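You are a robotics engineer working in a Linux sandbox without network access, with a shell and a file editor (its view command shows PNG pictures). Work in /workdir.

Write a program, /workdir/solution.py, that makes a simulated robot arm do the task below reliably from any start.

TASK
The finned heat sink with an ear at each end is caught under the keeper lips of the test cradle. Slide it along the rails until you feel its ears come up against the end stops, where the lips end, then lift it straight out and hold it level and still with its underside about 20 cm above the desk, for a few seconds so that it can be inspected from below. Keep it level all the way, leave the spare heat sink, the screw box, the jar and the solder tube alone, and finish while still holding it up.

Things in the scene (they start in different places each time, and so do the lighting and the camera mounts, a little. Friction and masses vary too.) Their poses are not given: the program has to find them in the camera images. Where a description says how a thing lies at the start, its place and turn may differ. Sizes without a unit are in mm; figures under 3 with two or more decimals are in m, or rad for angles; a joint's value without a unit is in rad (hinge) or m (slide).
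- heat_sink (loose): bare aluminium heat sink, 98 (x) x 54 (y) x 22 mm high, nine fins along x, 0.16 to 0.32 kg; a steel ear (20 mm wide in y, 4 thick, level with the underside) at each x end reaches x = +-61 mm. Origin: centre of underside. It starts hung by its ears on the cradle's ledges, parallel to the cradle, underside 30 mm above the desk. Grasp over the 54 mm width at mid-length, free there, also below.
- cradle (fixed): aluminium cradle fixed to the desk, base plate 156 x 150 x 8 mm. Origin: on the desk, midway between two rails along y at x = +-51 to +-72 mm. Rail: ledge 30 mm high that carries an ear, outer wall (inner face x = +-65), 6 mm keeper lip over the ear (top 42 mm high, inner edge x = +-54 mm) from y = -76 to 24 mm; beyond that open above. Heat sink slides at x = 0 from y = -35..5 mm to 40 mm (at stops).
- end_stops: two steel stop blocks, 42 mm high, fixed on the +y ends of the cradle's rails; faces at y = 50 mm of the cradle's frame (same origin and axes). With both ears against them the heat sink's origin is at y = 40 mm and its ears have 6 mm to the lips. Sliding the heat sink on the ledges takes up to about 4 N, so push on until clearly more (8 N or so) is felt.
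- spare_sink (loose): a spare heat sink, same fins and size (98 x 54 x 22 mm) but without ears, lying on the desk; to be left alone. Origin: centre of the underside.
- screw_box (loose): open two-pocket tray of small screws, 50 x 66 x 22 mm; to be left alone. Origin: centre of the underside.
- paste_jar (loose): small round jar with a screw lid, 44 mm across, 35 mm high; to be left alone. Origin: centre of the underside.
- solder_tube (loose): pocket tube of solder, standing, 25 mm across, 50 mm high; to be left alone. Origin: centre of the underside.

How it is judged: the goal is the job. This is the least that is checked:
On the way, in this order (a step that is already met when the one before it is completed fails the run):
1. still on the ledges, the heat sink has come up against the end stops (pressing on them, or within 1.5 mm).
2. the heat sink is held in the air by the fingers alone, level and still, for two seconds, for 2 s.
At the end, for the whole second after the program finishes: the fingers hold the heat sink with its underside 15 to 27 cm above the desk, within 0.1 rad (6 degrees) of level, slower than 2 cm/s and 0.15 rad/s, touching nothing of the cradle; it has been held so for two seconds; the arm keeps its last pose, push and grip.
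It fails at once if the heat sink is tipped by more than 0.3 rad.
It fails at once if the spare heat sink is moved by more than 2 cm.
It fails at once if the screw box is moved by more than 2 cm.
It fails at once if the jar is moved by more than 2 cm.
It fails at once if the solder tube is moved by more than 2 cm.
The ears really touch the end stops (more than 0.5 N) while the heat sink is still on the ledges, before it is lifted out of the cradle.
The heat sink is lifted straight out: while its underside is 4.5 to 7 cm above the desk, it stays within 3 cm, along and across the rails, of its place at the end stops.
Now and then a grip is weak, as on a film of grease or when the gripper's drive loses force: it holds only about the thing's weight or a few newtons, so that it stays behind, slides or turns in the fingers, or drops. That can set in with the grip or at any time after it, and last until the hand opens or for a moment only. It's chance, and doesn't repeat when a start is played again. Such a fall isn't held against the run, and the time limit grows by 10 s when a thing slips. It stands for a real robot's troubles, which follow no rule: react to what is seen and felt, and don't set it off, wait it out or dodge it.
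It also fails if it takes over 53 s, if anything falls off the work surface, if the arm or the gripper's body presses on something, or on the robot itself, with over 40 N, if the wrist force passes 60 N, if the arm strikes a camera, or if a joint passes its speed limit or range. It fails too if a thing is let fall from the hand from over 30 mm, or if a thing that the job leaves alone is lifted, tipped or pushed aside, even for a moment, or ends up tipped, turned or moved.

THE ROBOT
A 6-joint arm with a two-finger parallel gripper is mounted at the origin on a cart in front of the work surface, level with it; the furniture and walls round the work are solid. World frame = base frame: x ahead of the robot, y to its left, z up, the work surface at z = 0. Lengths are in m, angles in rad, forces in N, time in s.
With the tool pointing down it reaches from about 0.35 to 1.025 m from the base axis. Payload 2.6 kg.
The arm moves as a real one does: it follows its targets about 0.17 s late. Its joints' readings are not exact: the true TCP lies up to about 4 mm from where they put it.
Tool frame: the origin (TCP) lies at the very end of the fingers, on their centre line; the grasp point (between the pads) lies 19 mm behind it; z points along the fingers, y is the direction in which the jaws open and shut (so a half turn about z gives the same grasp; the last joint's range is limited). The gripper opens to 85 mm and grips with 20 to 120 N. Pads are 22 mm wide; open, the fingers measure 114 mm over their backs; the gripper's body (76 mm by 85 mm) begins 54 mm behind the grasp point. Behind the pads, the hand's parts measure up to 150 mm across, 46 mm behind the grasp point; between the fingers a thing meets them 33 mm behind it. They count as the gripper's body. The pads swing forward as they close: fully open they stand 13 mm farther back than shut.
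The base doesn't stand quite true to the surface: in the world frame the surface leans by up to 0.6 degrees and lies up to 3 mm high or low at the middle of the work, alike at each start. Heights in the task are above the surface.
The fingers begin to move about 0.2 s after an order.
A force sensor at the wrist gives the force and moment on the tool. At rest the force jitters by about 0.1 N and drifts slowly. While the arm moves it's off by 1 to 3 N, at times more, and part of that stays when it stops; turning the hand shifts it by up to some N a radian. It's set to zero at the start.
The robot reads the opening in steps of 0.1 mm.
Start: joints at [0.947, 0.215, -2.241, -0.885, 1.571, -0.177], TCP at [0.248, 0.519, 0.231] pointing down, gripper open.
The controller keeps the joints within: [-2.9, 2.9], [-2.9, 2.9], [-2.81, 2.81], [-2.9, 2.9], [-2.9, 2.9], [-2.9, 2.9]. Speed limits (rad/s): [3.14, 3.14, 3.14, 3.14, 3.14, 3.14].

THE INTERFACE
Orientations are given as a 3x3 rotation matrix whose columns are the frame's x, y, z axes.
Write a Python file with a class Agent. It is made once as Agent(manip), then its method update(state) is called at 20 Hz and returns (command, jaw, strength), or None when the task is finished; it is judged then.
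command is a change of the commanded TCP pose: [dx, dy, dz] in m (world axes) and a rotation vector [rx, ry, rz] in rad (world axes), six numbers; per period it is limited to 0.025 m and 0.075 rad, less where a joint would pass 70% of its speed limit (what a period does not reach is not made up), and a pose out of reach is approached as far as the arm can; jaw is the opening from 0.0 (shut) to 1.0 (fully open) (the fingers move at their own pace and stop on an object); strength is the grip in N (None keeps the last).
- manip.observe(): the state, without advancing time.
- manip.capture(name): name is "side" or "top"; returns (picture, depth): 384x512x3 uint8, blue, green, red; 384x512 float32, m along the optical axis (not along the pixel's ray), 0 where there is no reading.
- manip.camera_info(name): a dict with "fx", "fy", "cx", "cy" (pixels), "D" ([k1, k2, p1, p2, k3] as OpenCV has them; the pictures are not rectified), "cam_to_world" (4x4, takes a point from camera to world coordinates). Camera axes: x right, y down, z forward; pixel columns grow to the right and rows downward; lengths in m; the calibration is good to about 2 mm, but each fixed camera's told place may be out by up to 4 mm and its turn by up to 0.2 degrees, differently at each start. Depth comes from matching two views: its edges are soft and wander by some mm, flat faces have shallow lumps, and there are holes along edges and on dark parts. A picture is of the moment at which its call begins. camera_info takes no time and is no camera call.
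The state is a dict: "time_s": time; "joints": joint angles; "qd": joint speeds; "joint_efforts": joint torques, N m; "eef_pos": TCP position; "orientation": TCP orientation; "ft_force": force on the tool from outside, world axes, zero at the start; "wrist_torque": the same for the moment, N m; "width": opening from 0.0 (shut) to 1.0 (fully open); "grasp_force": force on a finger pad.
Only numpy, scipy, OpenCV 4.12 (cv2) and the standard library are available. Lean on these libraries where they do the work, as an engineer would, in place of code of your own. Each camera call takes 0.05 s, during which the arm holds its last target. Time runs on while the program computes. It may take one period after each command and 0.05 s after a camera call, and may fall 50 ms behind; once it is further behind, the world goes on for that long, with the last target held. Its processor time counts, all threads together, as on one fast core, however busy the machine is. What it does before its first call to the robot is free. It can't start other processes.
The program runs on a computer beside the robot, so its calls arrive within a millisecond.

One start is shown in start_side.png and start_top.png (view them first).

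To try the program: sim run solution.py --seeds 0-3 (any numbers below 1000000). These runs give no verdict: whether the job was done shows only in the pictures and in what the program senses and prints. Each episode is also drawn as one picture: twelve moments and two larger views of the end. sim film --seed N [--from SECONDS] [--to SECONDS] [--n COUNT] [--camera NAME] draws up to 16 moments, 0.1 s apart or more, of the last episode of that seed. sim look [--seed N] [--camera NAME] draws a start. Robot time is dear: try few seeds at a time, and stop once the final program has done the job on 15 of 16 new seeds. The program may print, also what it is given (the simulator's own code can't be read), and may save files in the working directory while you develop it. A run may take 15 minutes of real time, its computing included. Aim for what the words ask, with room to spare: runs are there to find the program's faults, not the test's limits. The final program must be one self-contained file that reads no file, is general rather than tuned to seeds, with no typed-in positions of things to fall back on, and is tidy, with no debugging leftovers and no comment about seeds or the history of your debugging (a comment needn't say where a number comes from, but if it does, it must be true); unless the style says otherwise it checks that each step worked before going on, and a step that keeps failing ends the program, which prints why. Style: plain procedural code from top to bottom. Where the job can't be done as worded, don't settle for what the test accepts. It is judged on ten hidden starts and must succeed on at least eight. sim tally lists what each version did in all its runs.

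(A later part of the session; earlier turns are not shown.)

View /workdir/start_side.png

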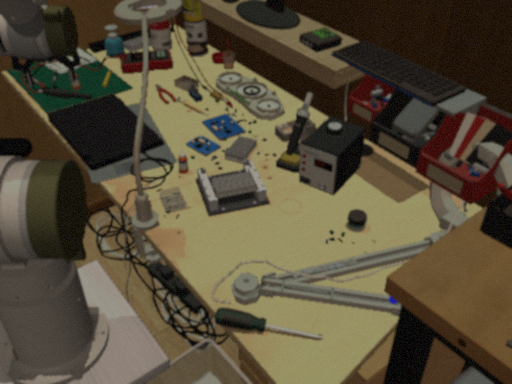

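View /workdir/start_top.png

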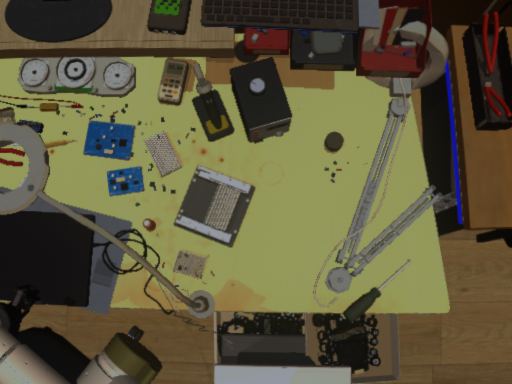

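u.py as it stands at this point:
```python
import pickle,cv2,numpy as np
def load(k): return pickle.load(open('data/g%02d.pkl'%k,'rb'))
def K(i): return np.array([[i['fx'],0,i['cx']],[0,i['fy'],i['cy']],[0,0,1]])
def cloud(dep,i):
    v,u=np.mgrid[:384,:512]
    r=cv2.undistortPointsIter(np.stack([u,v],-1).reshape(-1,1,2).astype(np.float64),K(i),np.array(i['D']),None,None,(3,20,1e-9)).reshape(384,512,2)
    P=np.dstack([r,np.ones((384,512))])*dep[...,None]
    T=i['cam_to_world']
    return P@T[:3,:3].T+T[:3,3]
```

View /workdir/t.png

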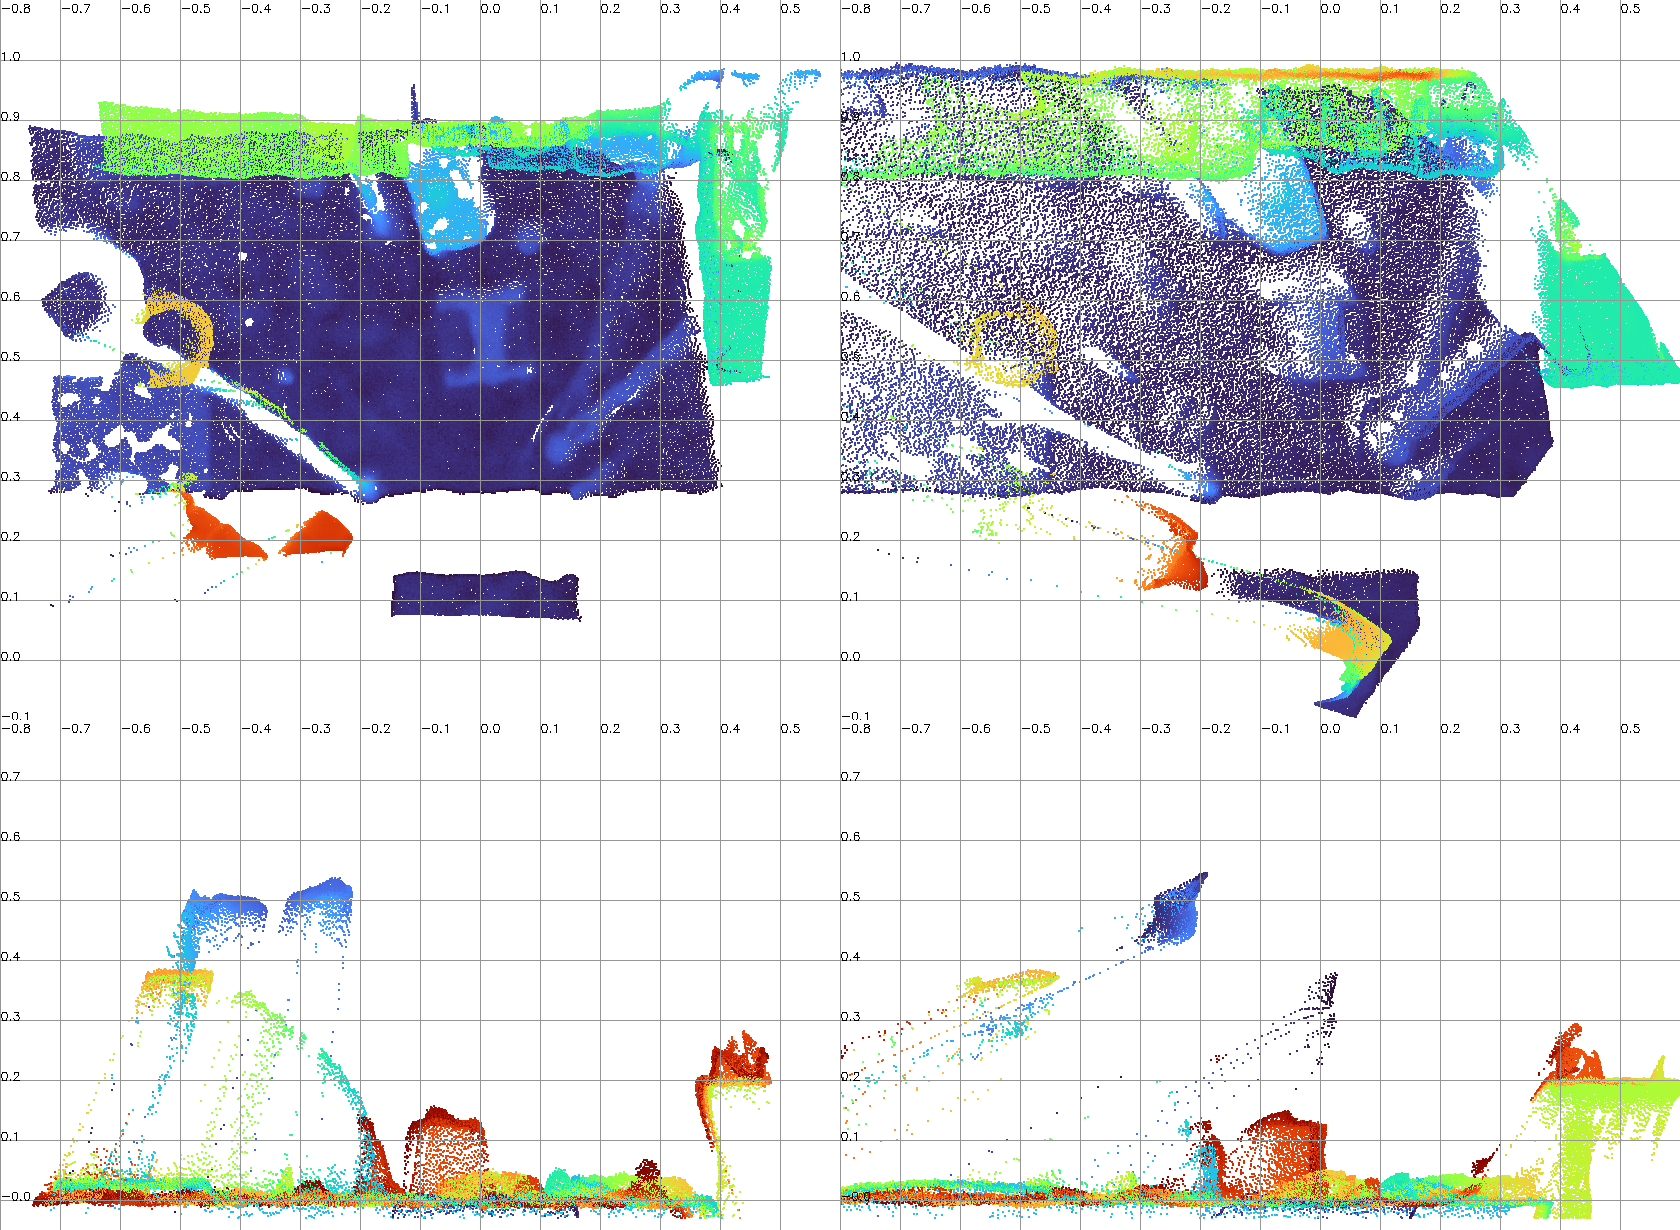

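```bash
cd /workdir; cat > v4.py <<'E'
from u import *
import time
from scipy import ndimage
def hmap(P,res=.004):
    ix=((P[:,0]-.25)/res).astype(int);iy=((P[:,1]+.45)/res).astype(int)
    sh=(int(.65/res),int(.9/res))
    ok=(ix>=0)&(iy>=0)&(ix<sh[0])&(iy<sh[1])&(P[:,2]>-.03)&(P[:,2]<.15)
    f=ix[ok]*sh[1]+iy[ok]
    n=np.bincount(f,minlength=sh[0]*sh[1]).reshape(sh);s=np.bincount(f,P[ok,2],sh[0]*sh[1]).reshape(sh)
    return (s/np.maximum(n,1)).astype(np.float32)
def coarse(H,res=.004):
    g=np.arange(-26,27)*res;X,Y=np.meshgrid(g,g,indexing='ij');best=(-1,)
    for a in np.radians(np.arange(-90,90,4)):
        x=np.cos(a)*X+np.sin(a)*Y;y=-np.sin(a)*X+np.cos(a)*Y
        t=.008*((abs(x)<.078)&(abs(y)<.075))+.032*((abs(x)>.051)&(abs(x)<.072)&(abs(y)<.07))+.04*((abs(x)<=.051)&(abs(y)<.027))
        r=cv2.matchTemplate(H,cv2.GaussianBlur(t.astype(np.float32),(0,0),1.5),cv2.TM_CCOEFF_NORMED)
        i,j=np.unravel_index(r.argmax(),r.shape)
        if r[i,j]>best[0]:best=(r[i,j],.25+(i+26.5)*res,-.45+(j+26.5)*res,a)
    return best
def proj(P,i):
    T=np.linalg.inv(i['cam_to_world'])
    return cv2.projectPoints(P.reshape(-1,3)@T[:3,:3].T+T[:3,3],np.zeros(3),np.zeros(3),K(i),i['D'])[0].reshape(P.shape[:-1]+(2,))
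if __name__=='__main__':
  R=[];R2=[]
  for k in range(8):
    d=load(k);dep=d['top'][0][1];P=cloud(dep,d['top_info'])[dep>0]
    b=coarse(hmap(P));print(b)
    g=np.linspace(-.1,.1,400);y,x=np.meshgrid(g,g);a=b[3]
    W=np.dstack([b[1]+np.cos(a)*x-np.sin(a)*y,b[2]+np.sin(a)*x+np.cos(a)*y,x*0+.04])
    for n,L in (('top',R),('side',R2)):
        im=np.mean([c[0] for c in d[n]],0).astype(np.uint8)
        L.append(cv2.convertScaleAbs(cv2.remap(im,proj(W,d[n+'_info']).astype(np.float32),None,cv2.INTER_CUBIC),alpha=1.25))
  cv2.imwrite('t.png',np.vstack([np.hstack(R[:4]),np.hstack(R[4:]),np.hstack(R2[:4]),np.hstack(R2[4:])]))
E
python3 v4.py
```

View /workdir/t.png

```text
(np.float32(0.93353134), np.float64(0.54), np.float64(-0.01200000000000001), np.float64(0.10471975511965978))
(np.float32(0.9418277), np.float64(0.544), np.float64(0.10800000000000004), np.float64(0.5235987755982988))
(np.float32(0.95093656), np.float64(0.436), np.float64(0.13599999999999995), np.float64(-0.5235987755982988))
(np.float32(0.95629215), np.float64(0.452), np.float64(0.10000000000000003), np.float64(-0.3839724354387525))
(np.float32(0.9333666), np.float64(0.528), np.float64(-0.008000000000000007), np.float64(-0.5235987755982988))
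(np.float32(0.85378414), np.float64(0.46399999999999997), np.float64(0.192), np.float64(-0.5235987755982988))
(np.float32(0.94146055), np.float64(0.52), np.float64(0.06), np.float64(-0.17453292519943295))
(np.float32(0.9289438), np.float64(0.548), np.float64(0.11600000000000005), np.float64(-0.3839724354387525))
```

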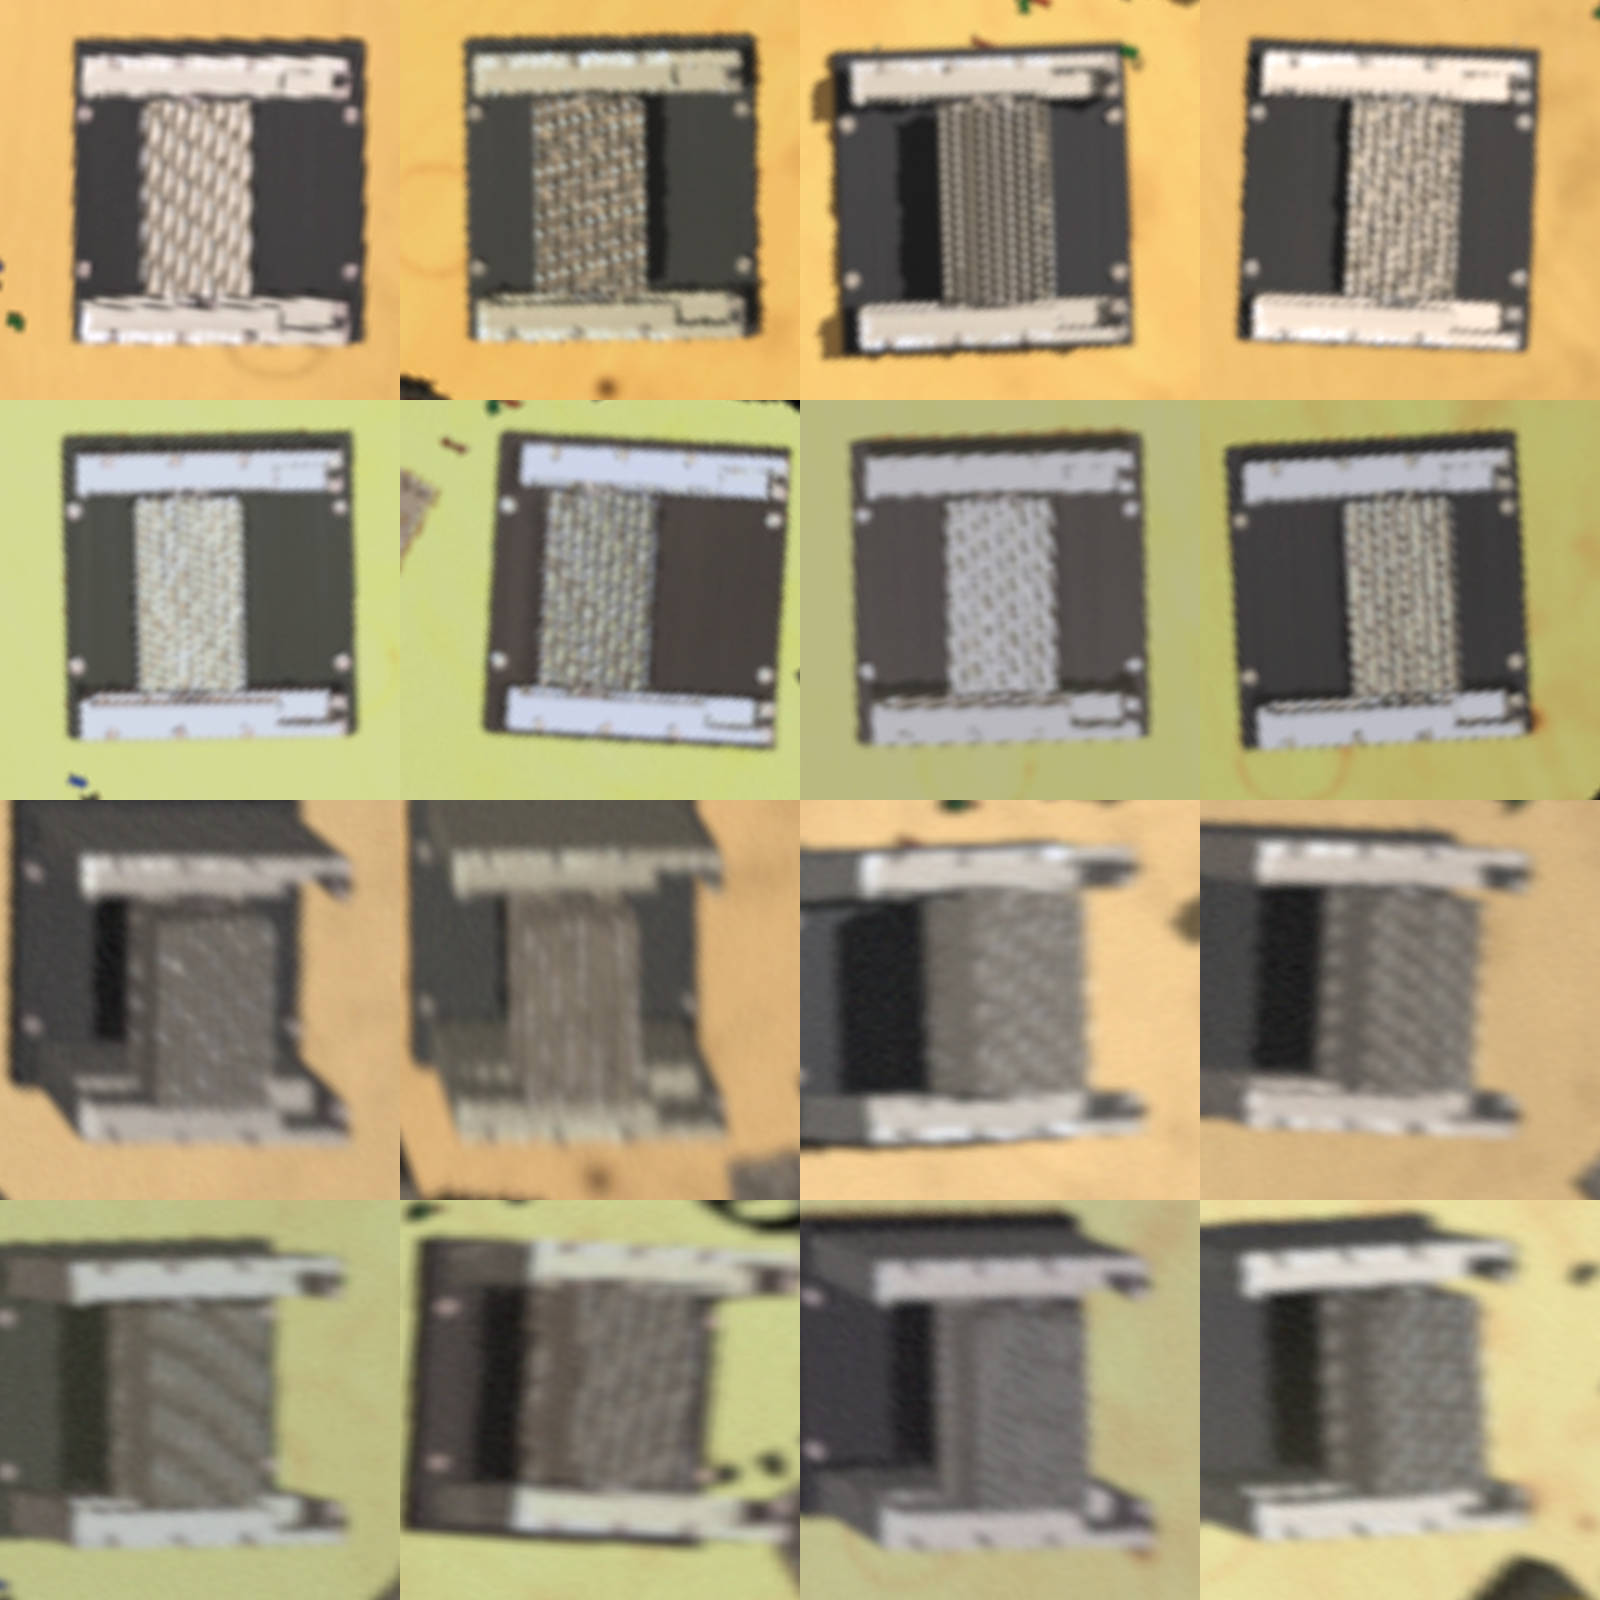

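```bash
cd /workdir; cat > vis.py <<'E'
from u import *
from v4 import hmap,coarse
import time
from scipy.optimize import minimize
from scipy.spatial.transform import Rotation
UP=3
CORN=np.array([[i,j,k] for i in (0,1) for j in (0,1) for k in (0,1)])
FACES=[[0,1,3,2],[4,5,7,6],[0,1,5,4],[2,3,7,6],[0,2,6,4],[1,3,7,5]]
def pose(x,y,z,yaw,tilt=0,roll=0):
    T=np.eye(4);T[:3,:3]=Rotation.from_euler('ZYX',[yaw,tilt,roll]).as_matrix();T[:3,3]=x,y,z;return T
def window(pic,info,c,rad):
    u,v=proj(np.array([c]),info)[0];r=int(rad*info['fx']/np.linalg.norm(c-info['cam_to_world'][:3,3]))
    u0,v0=max(int(u)-r,0),max(int(v)-r,0)
    im=cv2.resize(pic[v0:int(v)+r,u0:int(u)+r].astype(np.float32),None,fx=UP,fy=UP,interpolation=cv2.INTER_LINEAR)
    s=im.sum(2,keepdims=True)+30
    f=np.dstack([np.sqrt(s/765),2*(im[...,2:]-im[...,:1])/s,2*(im[...,1:2]-im[...,:1])/s])
    return dict(info=info,o=np.array([u0,v0]),im=im,f=f.reshape(-1,3).T.astype(float).copy())
def paint(w,boxes):
    lab=np.zeros(w['im'].shape[:2],np.uint8);eye=w['info']['cam_to_world'][:,3]
    P=np.array([np.where(CORN,b[1::2],b[::2])*1e-3@T[:3,:3].T+T[:3,3] for T,b,m in boxes])
    uv=np.rint(((proj(P,w['info'])-w['o']+.5)*UP-.5)*16).astype(np.int32)
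    for (T,b,m),q in zip(boxes,uv):
        e=(eye[:3]-T[:3,3])@T[:3,:3]*1e3
        for k in range(6):
            if (e[k//2]>b[k] if k%2 else e[k//2]<b[k]): cv2.fillConvexPoly(lab,q[FACES[k]],1+3*m+k//2,8,4)
    return lab
def misfit(w,lab):
    l=lab.ravel().astype(np.intp);n=np.maximum(np.bincount(l),1)
    return ((w['f']**2).sum()-sum((np.bincount(l,f)**2/n).sum() for f in w['f']))/l.size
def model(w,T,ys,g=(-9,58,42,51,65)):
    e=(w['info']['cam_to_world'][:3,3]-T[:3,3])@T[:3,:3]
    def rail(s):
        L=[((51,72,-76,g[1],8,30),1),((65,72,-76,g[1],30,g[2]),1),((g[3],g[4],50,g[1],30,42),2),((54,72,-76,24,36,42),1)]
        return [(T,(*sorted((s*b[0],s*b[1])),*b[2:]),m) for b,m in L]
    s=1 if e[0]>0 else -1
    sink=[(T,(-49,49,ys-27,ys+27,30,52),3)]
    return [(T,(-78,78,g[0]-75,g[0]+75,0,8),0)]+rail(-s)+(sink+rail(s) if abs(e[0])>.2 else rail(s)+sink)
def fit(f,x0,step,n=200):
    x0=np.array(x0,float);step=np.array(step,float)
    r=minimize(lambda p:f(x0+p*step),np.zeros(len(x0)),method='Nelder-Mead',options=dict(initial_simplex=np.vstack([np.zeros(len(x0)),np.eye(len(x0))]),xatol=.03,fatol=1,maxfev=n))
    return x0+r.x*step,r.fun,r.nfev
if __name__=='__main__':
  R=[]
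  for k in range(8):
    d=load(k);dep=d['top'][0][1];P=cloud(dep,d['top_info'])[dep>0]
    b=coarse(hmap(P));c=np.array([b[1],b[2],.02])
    W={n:window(np.mean([q[0] for q in d[n][:2]],0),d[n+'_info'],c,.13) for n in ('top','side')}
    for flip in (np.pi,0):
      a=b[3]+flip;p=[c[0]-np.sin(a)*.009,c[1]+np.cos(a)*.009,a,-9]
      for n,w in W.items():
        t=time.time()
        F=lambda p,g=(-9,58,42,51,65):paint(w,model(w,pose(p[0],p[1],0,p[2]),p[3],g))
        p,f,ne=fit(lambda p:misfit(w,F(p)),p,[.005,.005,.04,8])
        print(k,n,'%.0f'%flip,np.round([p[0]*1e3,p[1]*1e3,np.degrees(p[2]),p[3]],1),'%.5f'%f,ne,'%.2f'%(time.time()-t))
        if flip==0:
            q,f,_=fit(lambda q:misfit(w,F(q[:4],q[4:])),[*p,-9,58,42,51,65],[.002,.002,.01,2,2,2,-3,2,2],600);print('      ',np.round(q[4:],1))
            l=F(p);im=w['im'].astype(np.uint8);im[(l!=np.roll(l,1,0))|(l!=np.roll(l,1,1))]=(0,0,255);R.append(cv2.resize(im,(400,400)))
  cv2.imwrite('t.png',np.vstack([np.hstack(R[i:i+4]) for i in range(0,16,4)]))
E
python3 vis.py
```

View /workdir/t.png

```text
Traceback (most recent call last):
  File "/workdir/vis.py", line 47, in <module>
    W={n:window(np.mean([q[0] for q in d[n][:2]],0),d[n+'_info'],c,.13) for n in ('top','side')}
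         ~~~~~~^^^^^^^^^^^^^^^^^^^^^^^^^^^^^^^^^^^^^^^^^^^^^^^^^^^^^^^^
  File "/workdir/vis.py", line 12, in window
    u,v=proj(np.array([c]),info)[0];r=int(rad*info['fx']/np.linalg.norm(c-info['cam_to_world'][:3,3]))
        ^^^^
NameError: name 'proj' is not defined
```

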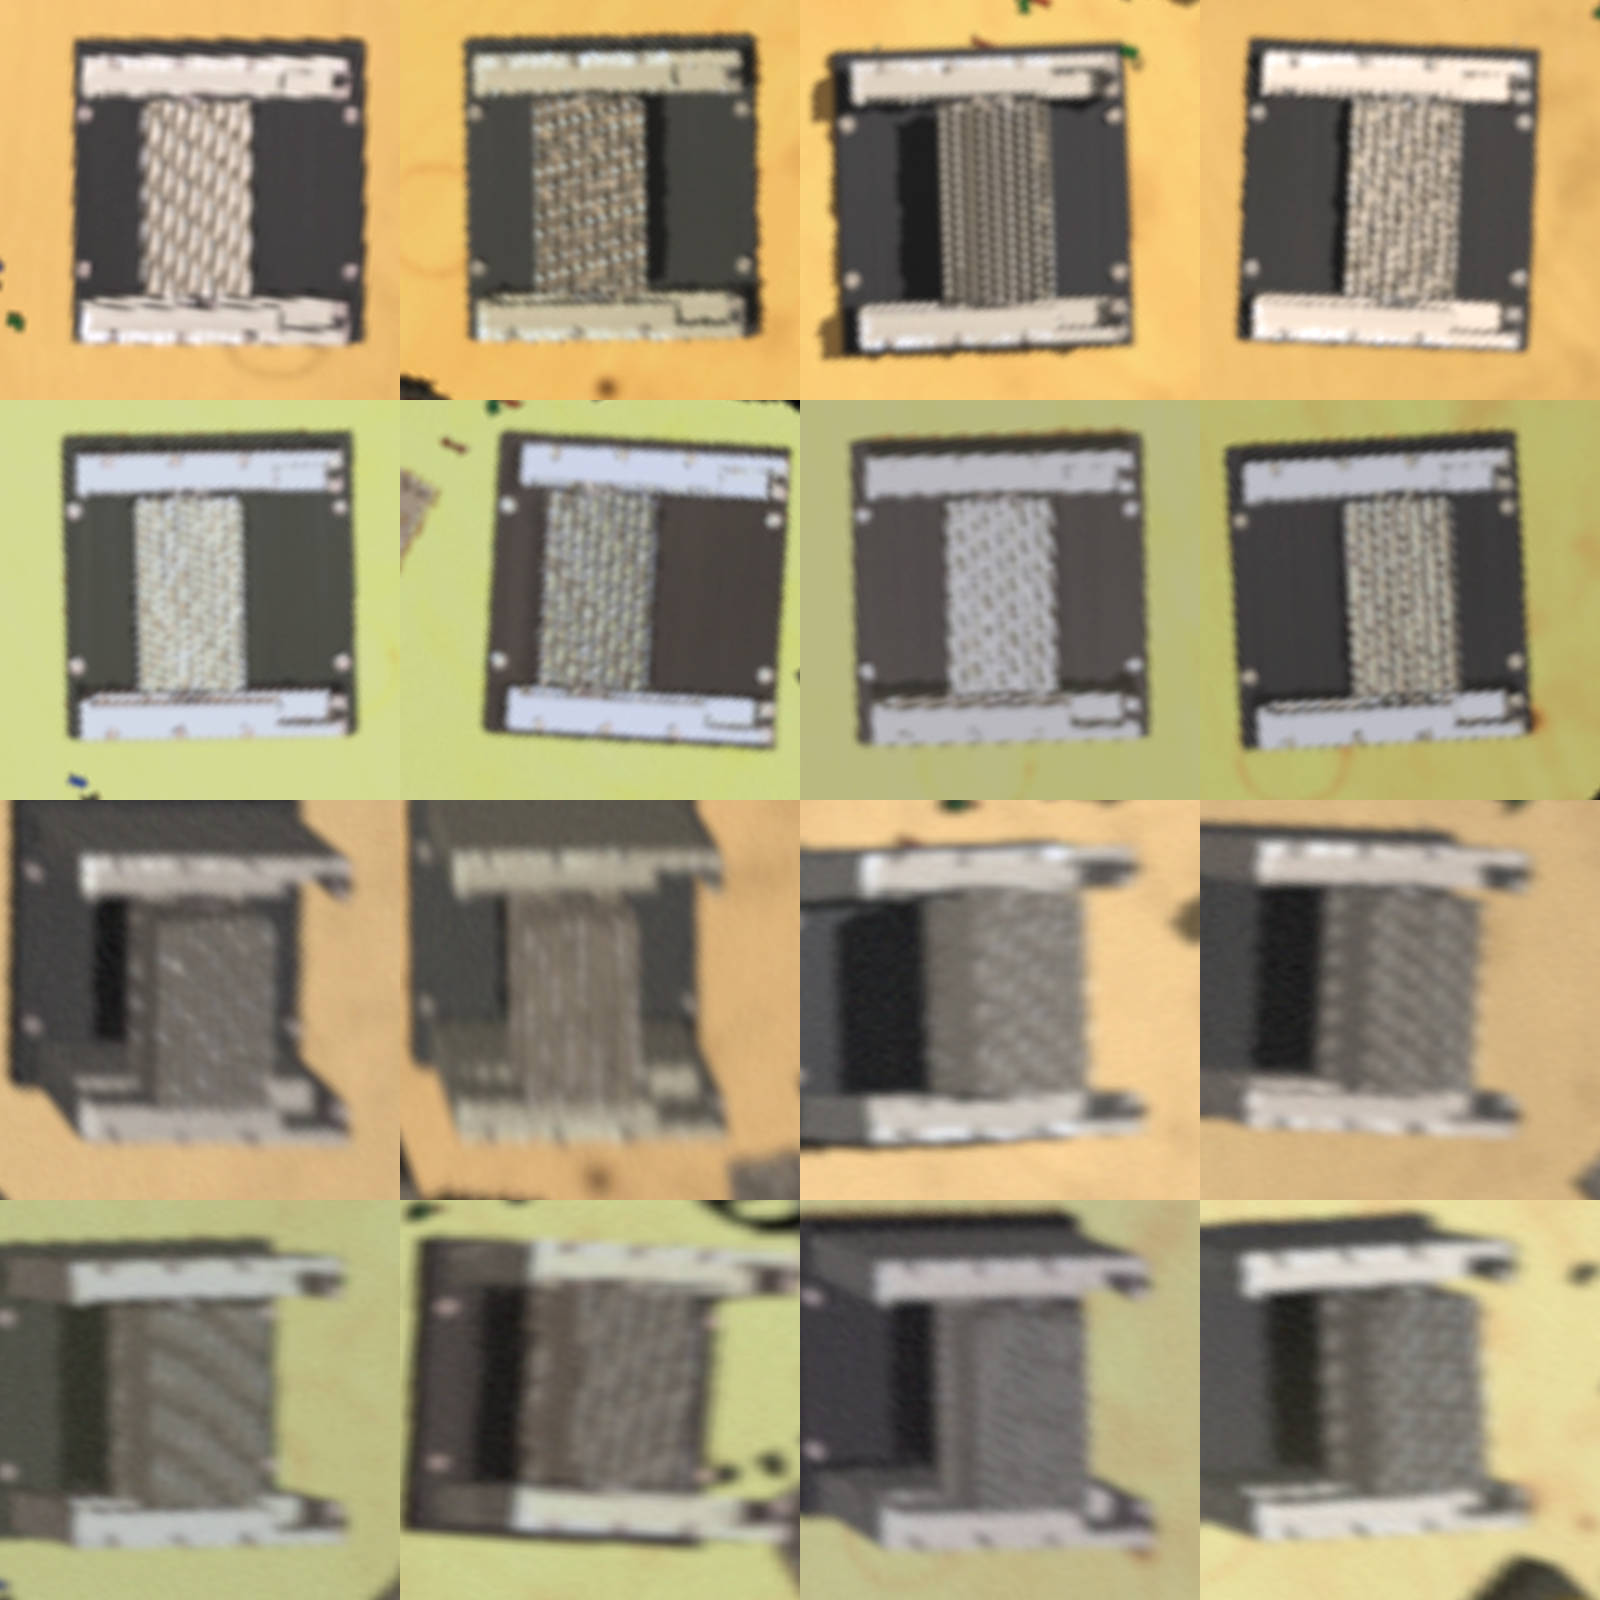

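```bash
cd /workdir; sed -i 's/import hmap,coarse/import hmap,coarse,proj/' vis.py; python3 vis.py
```

View /workdir/t.png

```text
0 top 3 [541.1 -14.  185.9  -1.3] 0.00374 86 0.16
0 side 3 [538.3 -16.1 185.4   0.9] 0.01469 83 0.16
0 top 0 [539.    4.2   5.9 -17.1] 0.00363 70 0.13
       [-9.  57.8 40.  51.1 65.2]
0 side 0 [537.2   0.9   5.2 -10.9] 0.01439 60 0.11
       [-9.  57.7 41.  52.6 65.3]
1 top 3 [545.2 103.1 210.8  -0.9] 0.00476 69 0.13
1 side 3 [547.2  91.5 210.2  -0. ] 0.02587 97 0.16
1 top 0 [536.7 118.7  31.2 -17.1] 0.00468 72 0.13
       [-9.  58.  41.1 51.2 65. ]
1 side 0 [538.2 107.3  30.8 -15.8] 0.02564 90 0.15
       [-8.7 56.4 41.8 51.9 67. ]
2 top 3 [429.1 121.7 151.8 -13.2] 0.00720 85 0.15
2 side 3 [427.4 125.8 152.  -14. ] 0.01011 62 0.11
2 top 0 [437.9 138.1 -27.9  -4. ] 0.00706 79 0.14
       [-9.  59.6 41.9 51.  65.3]
2 side 0 [435.4 141.1 -27.9  -3. ] 0.00994 72 0.13
       [-10.8  60.8  43.9  52.6  65.6]
3 top 3 [446.3  86.9 155.7 -15.6] 0.00320 104 0.18
3 side 3 [441.6  87.8 155.7 -11.2] 0.00771 65 0.12
3 top 0 [453.8 103.3 -24.2  -1.2] 0.00312 77 0.14
       [-9.  58.6 41.8 51.1 65.2]
3 side 0 [447.1 100.5 -24.4  -2.2] 0.00748 82 0.15
       [-9.4 59.1 41.3 52.  64.3]
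4 top 3 [524.5 -10.7 151.1   1. ] 0.00305 75 0.13
4 side 3 [524.4 -17.7 150.6  -4.8] 0.00786 105 0.19
4 top 0 [533.2   5.3 -29.  -19.3] 0.00289 85 0.15
       [-9.  58.  39.9 51.  65. ]
4 side 0 [533.5  -1.6 -29.2 -13. ] 0.00773 67 0.13
       [-10.7  59.8  39.6  51.9  64.2]
5 top 3 [467.6 206.3 146.6 -37.5] 0.00847 121 0.22
5 side 3 [468.7 211.1 147.1 -46. ] 0.02909 69 0.12
5 top 0 [477.4 220.9 -33.5 -34.8] 0.00780 83 0.15
       [-9.  58.4 40.5 50.9 65.1]
5 side 0 [475.7 222.3 -32.9 -28.4] 0.02875 54 0.09
       [-9.9 60.9 42.8 52.3 63.8]
6 top 3 [518.2  51.7 171.4  -8.7] 0.00221 61 0.11
6 side 3 [520.4  54.1 171.2 -10. ] 0.00886 74 0.13
6 top 0 [520.6  69.5  -8.6  -8.9] 0.00212 59 0.10
       [-9.  58.3 41.3 51.2 64.8]
6 side 0 [523.1  72.3  -9.  -10.1] 0.00868 55 0.09
       [-10.1  58.2  40.6  51.5  65.3]
7 top 3 [541.7  99.2 161.3 -18.3] 0.00380 79 0.14
7 side 3 [537.9 101.5 161.  -14.3] 0.02554 60 0.10
7 top 0 [547.8 116.5 -18.8  -0.6] 0.00365 63 0.11
       [-9.2 58.3 39.8 51.1 65. ]
7 side 0 [543.7 118.2 -19.   -3. ] 0.02538 79 0.13
       [-12.3  58.2  38.8  53.5  65.5]
```

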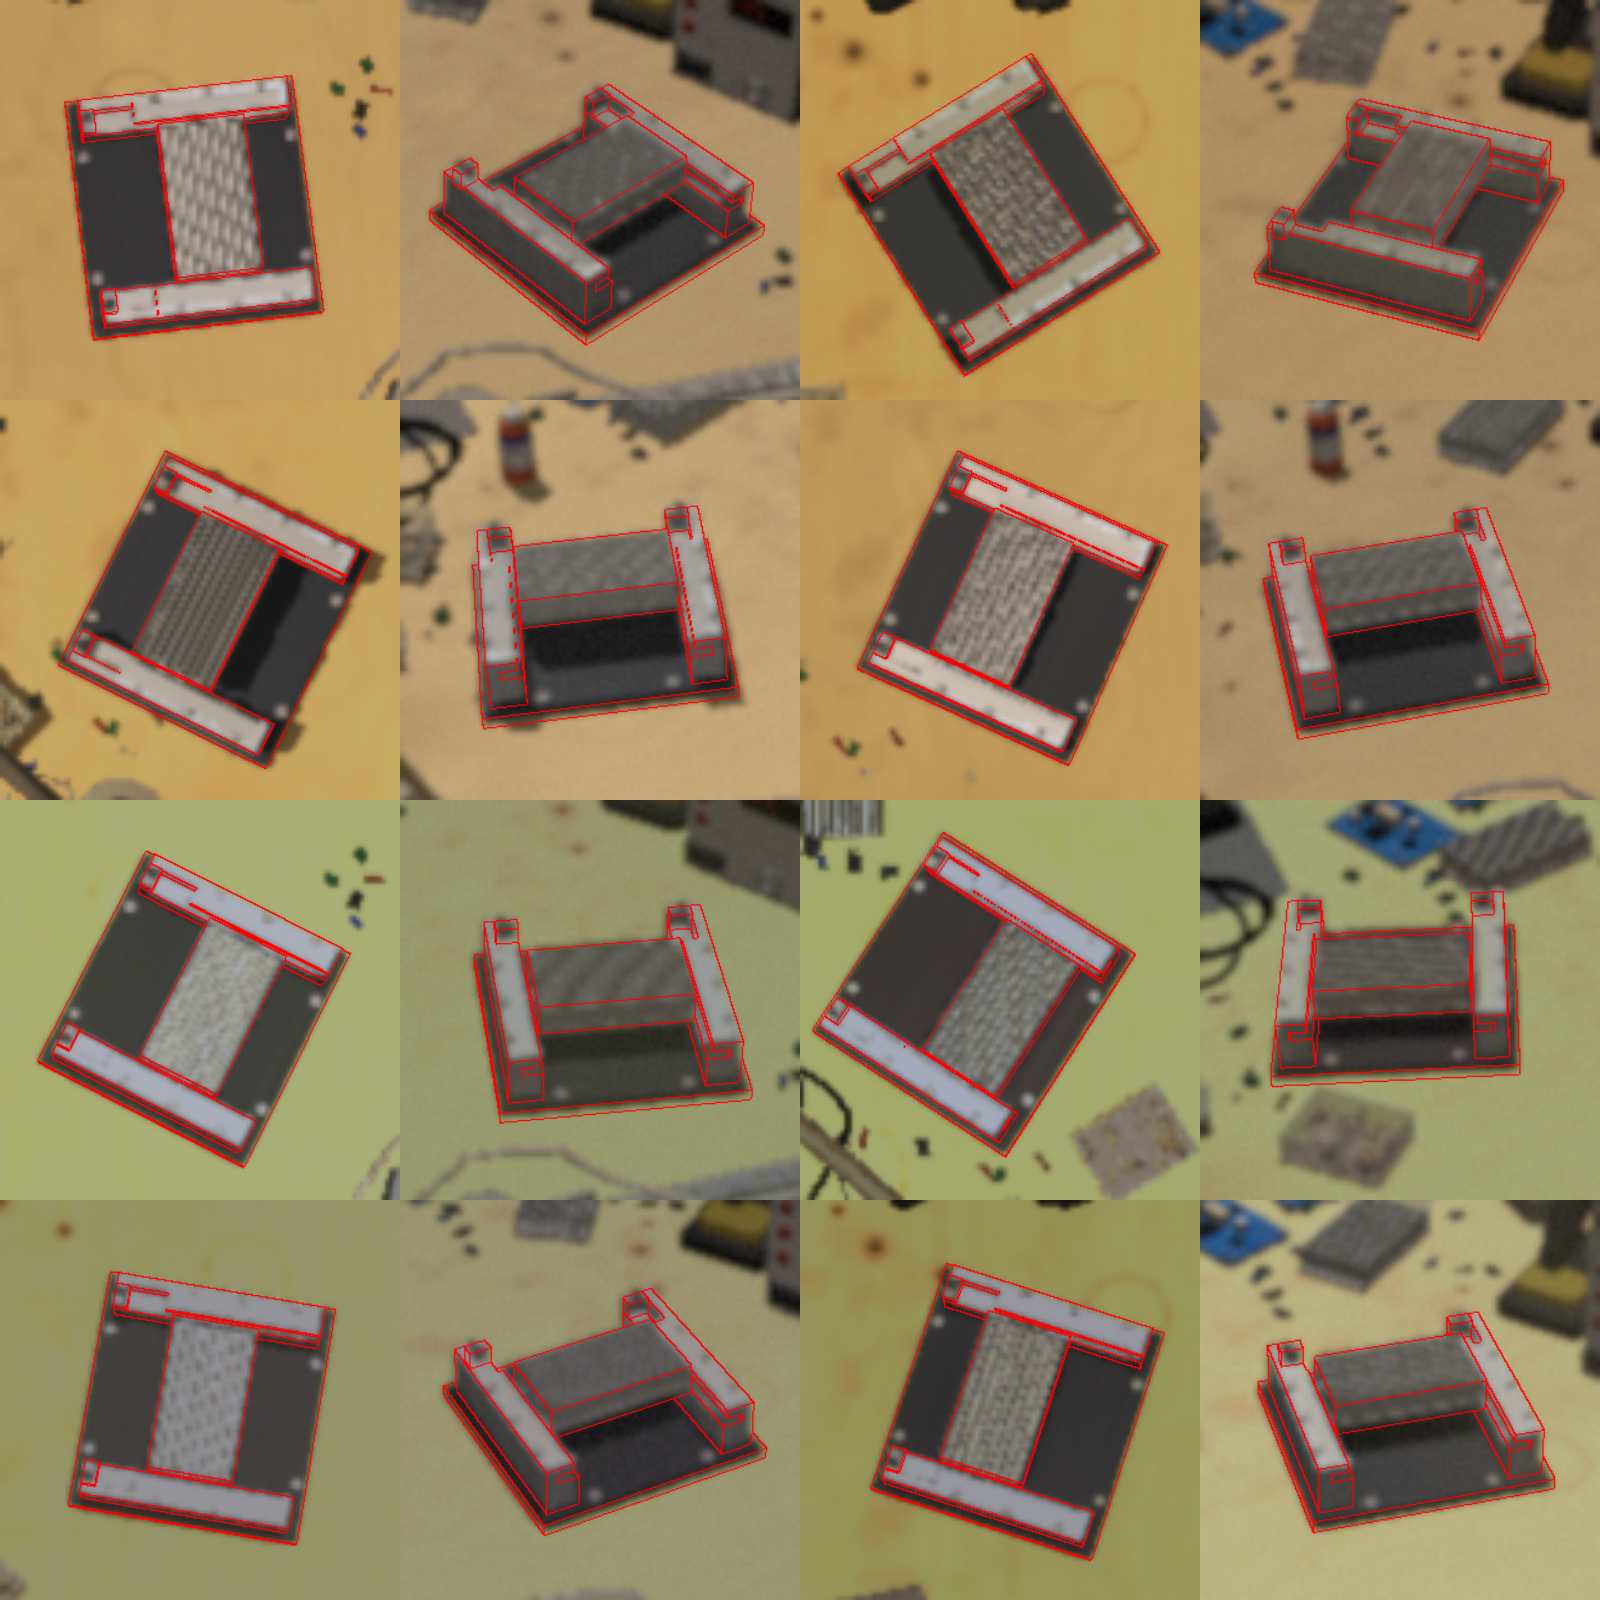

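```bash
cd /workdir; cat > solution.py <<'E'
"""Slide the heat sink to the cradle's end stops, lift it out and hold it up for inspection."""
import cv2
import numpy as np
from scipy.optimize import minimize
from scipy.spatial.transform import Rotation

cv2.setNumThreads(1)

DT = 0.05                # control period, s
UP = np.array([0.0, 0.0, 1.0])
STROKE = 0.085           # full opening of the gripper
SINK_WIDTH = 0.054
LEDGE_Z = 0.030          # underside of the heat sink when it hangs on the ledges
STOP_Y = 0.040           # its place along the rails when it is at the stops
TCP_BELOW = 0.009        # fingertips below the underside, which puts the pads mid-height
TRAVEL_Z = 0.46          # fingertips clear the desk lamp
SHOW_Z = 0.20            # underside during the inspection
GRIP = 80.0              # N
STOP_FORCE = 9.0         # N


class Failure(Exception):
    """A step did not work."""


# ---------------------------------------------------------------- vision

ZOOM = 3                 # models are drawn finer than the pictures by this factor
CORNERS = np.array([[i, j, k] for i in (0, 1) for j in (0, 1) for k in (0, 1)])
FACES = [[0, 1, 3, 2], [4, 5, 7, 6], [0, 1, 5, 4], [2, 3, 7, 6], [0, 2, 6, 4], [1, 3, 7, 5]]

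# Boxes: (x0, x1, y0, y1, z0, z1) in mm, and a number for the material.
PLATE = ((-78, 78, -84, 66, 0, 8), 0)
RAIL = [((51, 72, -76, 58, 8, 30), 1), ((65, 72, -76, 58, 30, 42), 1),
        ((51, 65, 50, 58, 30, 42), 2), ((54, 72, -76, 24, 36, 42), 1)]
SINK = ((-49, 49, -27, 27, 0, 22), 3)
MIDDLE_Y = -0.009        # middle of the plate and of the rails in the cradle's frame


def frame(x, y, z, yaw=0.0, pitch=0.0, roll=0.0):
    pose = np.eye(4)
    pose[:3, :3] = Rotation.from_euler("ZYX", [yaw, pitch, roll]).as_matrix()
    pose[:3, 3] = x, y, z
    return pose


def transform(pose, points):
    return np.asarray(points) @ pose[:3, :3].T + pose[:3, 3]


def heading(pose):
    return np.arctan2(pose[1, 0], pose[0, 0])


def take_view(manip, name):
    info = manip.camera_info(name)
    picture, depth = manip.capture(name)
    matrix = np.array([[info["fx"], 0, info["cx"]], [0, info["fy"], info["cy"]], [0, 0, 1]])
    pose = np.array(info["cam_to_world"])
    return {"picture": picture, "depth": depth, "K": matrix, "D": np.array(info["D"], float),
            "pose": pose, "inverse": np.linalg.inv(pose), "eye": pose[:3, 3]}


def project(view, points):
    local = transform(view["inverse"], points.reshape(-1, 3))
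    pixels = cv2.projectPoints(local, np.zeros(3), np.zeros(3), view["K"], view["D"])[0]
    return pixels.reshape(points.shape[:-1] + (2,))


def point_cloud(view):
    v, u = np.nonzero(view["depth"])
    rays = cv2.undistortPoints(np.c_[u, v].astype(float)[:, None], view["K"], view["D"])[:, 0]
    return transform(view["pose"], np.c_[rays, np.ones(len(u))] * view["depth"][v, u, None])


def search_heights(points, low, high, shape, radius):
    """Best match of shape(x, y) -> height in an area of the desk: (score, x, y, yaw)."""
    cell = 0.004
    points = points[(points[:, 2] > -0.03) & (points[:, 2] < 0.15)]
    edges = [np.arange(a, b, cell) for a, b in zip(low, high)]
    count = np.histogram2d(points[:, 0], points[:, 1], edges)[0]
    total = np.histogram2d(points[:, 0], points[:, 1], edges, weights=points[:, 2])[0]
    heights = (total / np.maximum(count, 1)).astype(np.float32)
    half = int(radius / cell)
    gx, gy = np.mgrid[-half:half + 1, -half:half + 1] * cell
    matches = []
    for yaw in np.radians(np.arange(-90, 90, 4)):
        c, s = np.cos(yaw), np.sin(yaw)
        template = shape(c * gx + s * gy, c * gy - s * gx).astype(np.float32)
        scores = cv2.matchTemplate(heights, cv2.GaussianBlur(template, (0, 0), 1.5), cv2.TM_CCOEFF_NORMED)
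        _, score, _, (j, i) = cv2.minMaxLoc(scores)
        matches.append((score, low[0] + (i + half + 0.5) * cell, low[1] + (j + half + 0.5) * cell, yaw))
    return max(matches)


def loaded_cradle_heights(x, y):
    x, y = abs(x), abs(y)
    return (0.008 * ((x < 0.078) & (y < 0.075)) + 0.032 * ((x > 0.051) & (x < 0.072) & (y < 0.067))
            + 0.040 * ((x <= 0.051) & (y < 0.027)))


def cut_patch(view, centre, radius):
    """The enlarged picture round a point, as brightness and two hue channels."""
    middle = project(view, centre[None])[0].astype(int)
    half = int(radius * view["K"][0, 0] / np.linalg.norm(centre - view["eye"]))
    (u0, v0), (u1, v1) = np.maximum(middle - half, 0), middle + half
    image = cv2.resize(view["picture"][v0:v1, u0:u1].astype(float), None, fx=ZOOM, fy=ZOOM)
    blue, green, red = image.reshape(-1, 3).T
    light = blue + green + red + 30
    colour = np.array([np.sqrt(light / 765), 2 * (red - blue) / light, 2 * (green - blue) / light])
    return {"view": view, "corner": np.array([u0, v0]), "shape": image.shape[:2], "colour": colour}


def draw(patch, parts):
    """Label each pixel by the material and direction of its face; parts come back to front."""
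    view = patch["view"]
    labels = np.zeros(patch["shape"], np.uint8)
    corners = np.array([transform(pose, np.where(CORNERS, box[1::2], box[::2]) / 1000) for pose, box, _ in parts])
    pixels = np.rint(16 * ((project(view, corners) - patch["corner"] + 0.5) * ZOOM - 0.5)).astype(np.int32)
    for (pose, box, material), outline in zip(parts, pixels):
        eye = 1000 * (view["eye"] - pose[:3, 3]) @ pose[:3, :3]
        for k, face in enumerate(FACES):
            if eye[k // 2] > box[k] if k % 2 else eye[k // 2] < box[k]:
                cv2.fillConvexPoly(labels, outline[face], 1 + 3 * material + k // 2, cv2.LINE_8, 4)
    return labels.ravel().astype(np.intp)


def misfit(patch, parts):
    """Variance of the colour that is left when each label gets its own mean, less a constant."""
    labels = draw(patch, parts)
    count = np.maximum(np.bincount(labels), 1)
    return -sum((np.bincount(labels, c) ** 2 / count).sum() for c in patch["colour"]) / labels.size


def scene_parts(view, cradle, sink):
    """The boxes of cradle and heat sink, back to front."""
    side = (view["eye"] - cradle[:3, 3]) @ cradle[:3, 0]
    far, near = ([(cradle, (*sorted((s * b[0], s * b[1])), *b[2:]), m) for b, m in RAIL]
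                 for s in ((-1, 1) if side > 0 else (1, -1)))
    front = [(sink, *SINK)] + near if abs(side) > 0.2 else near + [(sink, *SINK)]
    return [(cradle, *PLATE)] + far + front


def refine(cost, start, steps):
    start, steps = np.array(start, float), np.array(steps, float)
    simplex = np.vstack([np.zeros(len(start)), np.eye(len(start))])
    result = minimize(lambda p: cost(start + p * steps), simplex[0], method="Nelder-Mead",
                      options={"initial_simplex": simplex, "xatol": 0.03, "fatol": np.inf, "maxfev": 250})
    return start + result.x * steps


def fit_cradle(view, start):
    """Refine (x, y, yaw of the cradle, place of the heat sink along the rails) in one picture."""
    patch = cut_patch(view, np.array([start[0], start[1], 0.02]), 0.135)

    def cost(p):
        cradle = frame(p[0], p[1], 0, p[2])
        return misfit(patch, scene_parts(view, cradle, cradle @ frame(0, p[3], LEDGE_Z)))

    return refine(cost, start, [0.005, 0.005, 0.04, 0.008])


def rail_end_contrast(views, cradle):
    """Above 1 if the +y ends of the rails look more broken (gap, stop) than the plain -y ends."""
    x, y = np.meshgrid(np.r_[-0.067:-0.055:7j, 0.055:0.067:7j], np.r_[0.030:0.055:14j])
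    spread = np.zeros(2)
    for view in views:
        grey = view["picture"].mean(axis=2).astype(np.float32)
        for end, along in enumerate((y, 2 * MIDDLE_Y - y)):
            pixels = project(view, transform(cradle, np.dstack([x, along, np.full_like(x, 0.042)])))
            values = cv2.remap(grey, pixels.astype(np.float32), None, cv2.INTER_LINEAR)
            spread[end] += values.std() / values.mean()
    return spread[0] / spread[1]


def find_cradle(top, side):
    """Poses of the cradle and of the heat sink in it."""
    score, x, y, yaw = search_heights(point_cloud(top), (0.2, -0.5), (0.95, 0.6), loaded_cradle_heights, 0.105)
    if score < 0.65:
        raise Failure("no cradle in the top picture (match %.2f)" % score)
    x, y = transform(frame(x, y, 0, yaw), [0, -MIDDLE_Y, 0])[:2]
    seen = fit_cradle(top, [x, y, yaw, MIDDLE_Y])
    contrast = rail_end_contrast([top, side], frame(seen[0], seen[1], 0, seen[2]))
    if contrast < 1:
        x, y = transform(frame(seen[0], seen[1], 0, seen[2]), [0, 2 * MIDDLE_Y, 0])[:2]
        seen = fit_cradle(top, [x, y, seen[2] + np.pi, 2 * MIDDLE_Y - seen[3]])
    if not -0.045 < seen[3] < 0.015:
        raise Failure("the heat sink is not under the lips")
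    # The point nearest to both lines of sight and to the desk averages the cameras' errors.
    matrix, vector = np.outer(UP, UP), np.zeros(3)
    for view, fit in ((top, seen), (side, fit_cradle(side, seen))):
        point = np.array([fit[0], fit[1], 0])
        if np.linalg.norm(point[:2] - seen[:2]) < 0.02:
            ray = (point - view["eye"]) / np.linalg.norm(point - view["eye"])
            across = np.eye(3) - np.outer(ray, ray)
            matrix, vector = matrix + across, vector + across @ point
    cradle = frame(*np.linalg.solve(matrix, vector), seen[2])
    print("cradle at %s, turned %.1f deg, end contrast %.1f, heat sink at y = %.0f mm"
          % (cradle[:3, 3].round(4), np.degrees(seen[2]), contrast, 1000 * seen[3]))
    return cradle, cradle @ frame(0, seen[3], LEDGE_Z)


# ---------------------------------------------------------------- motion
# Each of these is a generator that yields one command per control period.

def step(arm, move=(0, 0, 0), turn=(0, 0, 0)):
    arm.position = arm.position + move
    arm.rotation = Rotation.from_rotvec(turn) * arm.rotation
    yield np.r_[move, turn], arm.opening / STROKE, GRIP


def wait(arm, seconds):
    for _ in range(round(seconds / DT)):
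        yield from step(arm)


def force(arm):
    return arm.state["ft_force"] - arm.force_zero


def twist(arm):
    return arm.state["wrist_torque"][2] - arm.twist_zero


def width(arm):
    return arm.state["width"] * STROKE


def tare(arm):
    readings = []
    for _ in range(4):
        yield from step(arm)
        readings.append([*arm.state["ft_force"], arm.state["wrist_torque"][2]])
    mean = np.mean(readings, axis=0)
    arm.force_zero, arm.twist_zero = mean[:3], mean[3]


def ease(seconds):
    """Shares of the way, one per period, for a smooth start and stop."""
    t = np.linspace(0, 1, int(np.ceil(seconds / DT)) + 1)
    return np.diff(t ** 3 * (10 - 15 * t + 6 * t ** 2))


def move_to(arm, goal, seconds, rotation=None, check=None):
    move = goal - arm.position
    turn = np.zeros(3) if rotation is None else (rotation * arm.rotation.inv()).as_rotvec()
    for share in ease(seconds):
        yield from step(arm, share * move, share * turn)
        if check:
            check(arm)


def hand_down(yaw):
    return Rotation.from_euler("ZX", [yaw, np.pi])


def azimuth(point):
    return np.arctan2(point[1], point[0])


def swing_to(arm, goal, yaw):
    """Rise, swing round the base at travel height and stop over the goal, hand turned to yaw."""
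    yield from move_to(arm, np.r_[arm.position[:2], TRAVEL_Z], 0.5 + 3 * abs(TRAVEL_Z - arm.position[2]))
    start = np.array([np.hypot(*arm.position[:2]), azimuth(arm.position)])
    way = np.array([np.hypot(*goal[:2]), azimuth(goal)]) - start
    # Of the two equal grasps, take the one that leaves the last joint nearer to mid-range.
    centred = way[1] + arm.wrist_sign * arm.state["joints"][5]
    turn = centred + (yaw - heading(arm.rotation.as_matrix()) - centred + np.pi / 2) % np.pi - np.pi / 2
    shares = ease(max(2.0, 1.4 * abs(turn)))
    for share, done in zip(shares, np.cumsum(shares)):
        radius, angle = start + done * way
        point = np.array([radius * np.cos(angle), radius * np.sin(angle), TRAVEL_Z])
        yield from step(arm, point - arm.position, share * turn * UP)


def give_way(load, dead, gain, limit):
    """The move for one period that yields to the part of a load beyond a dead band."""
    return np.clip(gain * (load - np.clip(load, -dead, dead)), -limit, limit) * DT


def check_free(arm):
    if np.linalg.norm(force(arm)) > 15:
        raise Failure("the fingers ran into something")


def run(arm):
    top, side = take_view(arm.manip, "top"), take_view(arm.manip, "side")
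    cradle, sink = find_cradle(top, side)
    across, along = cradle[:3, 0], cradle[:3, 1]
    grasp = sink[:3, 3] - TCP_BELOW * UP
    yield from swing_to(arm, grasp, heading(sink))
    yield from move_to(arm, grasp + 0.06 * UP, 1.8, hand_down(heading(arm.rotation.as_matrix())))
    yield from wait(arm, 0.2)
    yield from tare(arm)
    arm.tag = "down"
    yield from move_to(arm, grasp, 1.4, check=check_free)
    yield from wait(arm, 0.3)
    yield from tare(arm)
    arm.tag = "close"
    arm.opening = 0.0
    for _ in range(30):
        yield from step(arm, give_way(force(arm), 2.0, 0.0006, 0.008))
    arm.tag = "slide"
    start = arm.position.copy()
    way = (transform(cradle, [0, STOP_Y, 0]) - start) @ along
    while force(arm) @ along > -STOP_FORCE:
        left = way - (arm.position - start) @ along
        if left < -0.02:
            raise Failure("no stops")
        speed = np.clip((left - 0.010) * 2, 0.005, 0.02)
        f = force(arm)
        yield from step(arm, speed * DT * along + give_way(f - (f @ along) * along, 2.0, 0.0006, 0.008))
    print("left", left)
    arm.tag = "press"
    for _ in range(30):
        f = force(arm)
        yield from step(arm, give_way(f @ along + 10, 0, 0.0003, 0.004) * along
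                        + give_way(f - (f @ along) * along, 2.0, 0.0006, 0.008),
                        give_way(twist(arm), 0.05, 0.05, 0.03) * UP)
    arm.tag = "back"
    yield from move_to(arm, arm.position - 0.003 * along, 0.6)
    yield from wait(arm, 0.4)
    arm.tag = "lift"
    base = arm.position.copy()
    yield from move_to(arm, base + 0.025 * UP, 1.5, check=check_free)
    yield from wait(arm, 0.6)
    arm.tag = "rise"
    yield from move_to(arm, base + (SHOW_Z - LEDGE_Z) * UP, 2.0)
    arm.tag = "hold"
    yield from wait(arm, 4)


class Agent:
    def __init__(self, manip):
        self.manip = manip
        self.steps = run(self)
        self.state = manip.observe()
        self.position = np.array(self.state["eef_pos"])
        self.rotation = Rotation.from_matrix(self.state["orientation"])
        self.opening = STROKE
        self.wrist_sign = 0
        self.force_zero, self.twist_zero = np.zeros(3), 0.0

    def update(self, state):
        self.state = state
        try:
            return next(self.steps, None)
        except Failure as failure:
            print("Stopped:", failure)
            return None
E
cat > logger.txt <<'E'

import pickle, os
_Base=Agent
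_tv=take_view
_views=[]
def take_view(m,n):
    v=_tv(m,n); _views.append((n,m.observe(),v)); return v
class Agent(_Base):
    log=[];tag='';pics=[]
    def update(s,st):
        old=s.tag
        r=_Base.update(s,st)
        s.log.append((s.tag,st,s.position.copy(),s.rotation.as_matrix(),force(s),twist(s)))
        if (s.tag!=old and s.tag in('close','rise')) or r is None:
            take_view(s.manip,'side');take_view(s.manip,'top')
        if r is None:
            name='data/r_%d.pkl'%(abs(_views[0][2]['eye'][0])*1e5)
            pickle.dump((s.log,_views),open('/workdir/'+name,'wb'));print(name)
        return r
E
cat > off.py <<'E'
from u import *
import solution as S
class M:
    def __init__(s,d):s.d=d
    def camera_info(s,n):return s.d[n+'_info']
    def capture(s,n):return s.d[n][0]
for k in range(8):
    m=M(load(k));S.find_cradle(S.take_view(m,'top'),S.take_view(m,'side'))
E
time python3 off.py; cat solution.py logger.txt > dev.py; sim run dev.py --seeds 0-1; ls pics
```

```text
cradle at [ 0.5388  0.0036 -0.0008], turned 5.8 deg, end contrast 2.1, heat sink at y = -17 mm
cradle at [ 0.5392  0.1151 -0.0023], turned 31.0 deg, end contrast 1.8, heat sink at y = -17 mm
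cradle at [4.362e-01 1.391e-01 4.000e-04], turned -27.7 deg, end contrast 2.5, heat sink at y = -4 mm
cradle at [ 0.4514  0.1037 -0.0014], turned -24.2 deg, end contrast 1.8, heat sink at y = -3 mm
cradle at [ 0.5345  0.003  -0.0014], turned -29.0 deg, end contrast 2.9, heat sink at y = -19 mm
cradle at [ 0.4766  0.2216 -0.    ], turned -33.7 deg, end contrast 3.0, heat sink at y = -34 mm
cradle at [0.5214 0.07   0.0009], turned -8.6 deg, end contrast 2.6, heat sink at y = -9 mm
cradle at [ 0.5456  0.1173 -0.0007], turned -18.9 deg, end contrast 1.6, heat sink at y = 1 mm
seed 0: ran (26.47 s, 0.37 s of it while the program computed)
  peaks (forces smoothed over 0.04 s; joint_speed as a share of its limit): {'wrist_N': 13.2, 'joint_speed': 0.55}
  printed:
    cradle at [ 0.4514  0.1037 -0.0014], turned -24.2 deg, end contrast 1.8, heat sink at y = -3 mm
    left -0.0023059204217628013
    data/r_35209.pkl
seed 1: ran (27.48 s, 0.38 s of it while the program computed)
  peaks (forces smoothed over 0.04 s; joint_speed as a share of its limit): {'wrist_N': 12.08, 'joint_speed': 0.42}
  printed:
    cradle at [ 0.5392  0.1153 -0.0021], turned 31.0 deg, end contrast 1.8, heat sink at y = -17 mm
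    left -0.0046580120773554445
    data/r_35433.pkl
seed 0 drawn, picture: /workdir/pics/film_10_0.png
seed 1 drawn, picture: /workdir/pics/film_10_1.png
2 run
film_10_0.png
film_10_1.png

real	0m2.941s
user	0m5.855s
sys	0m0.116s
```

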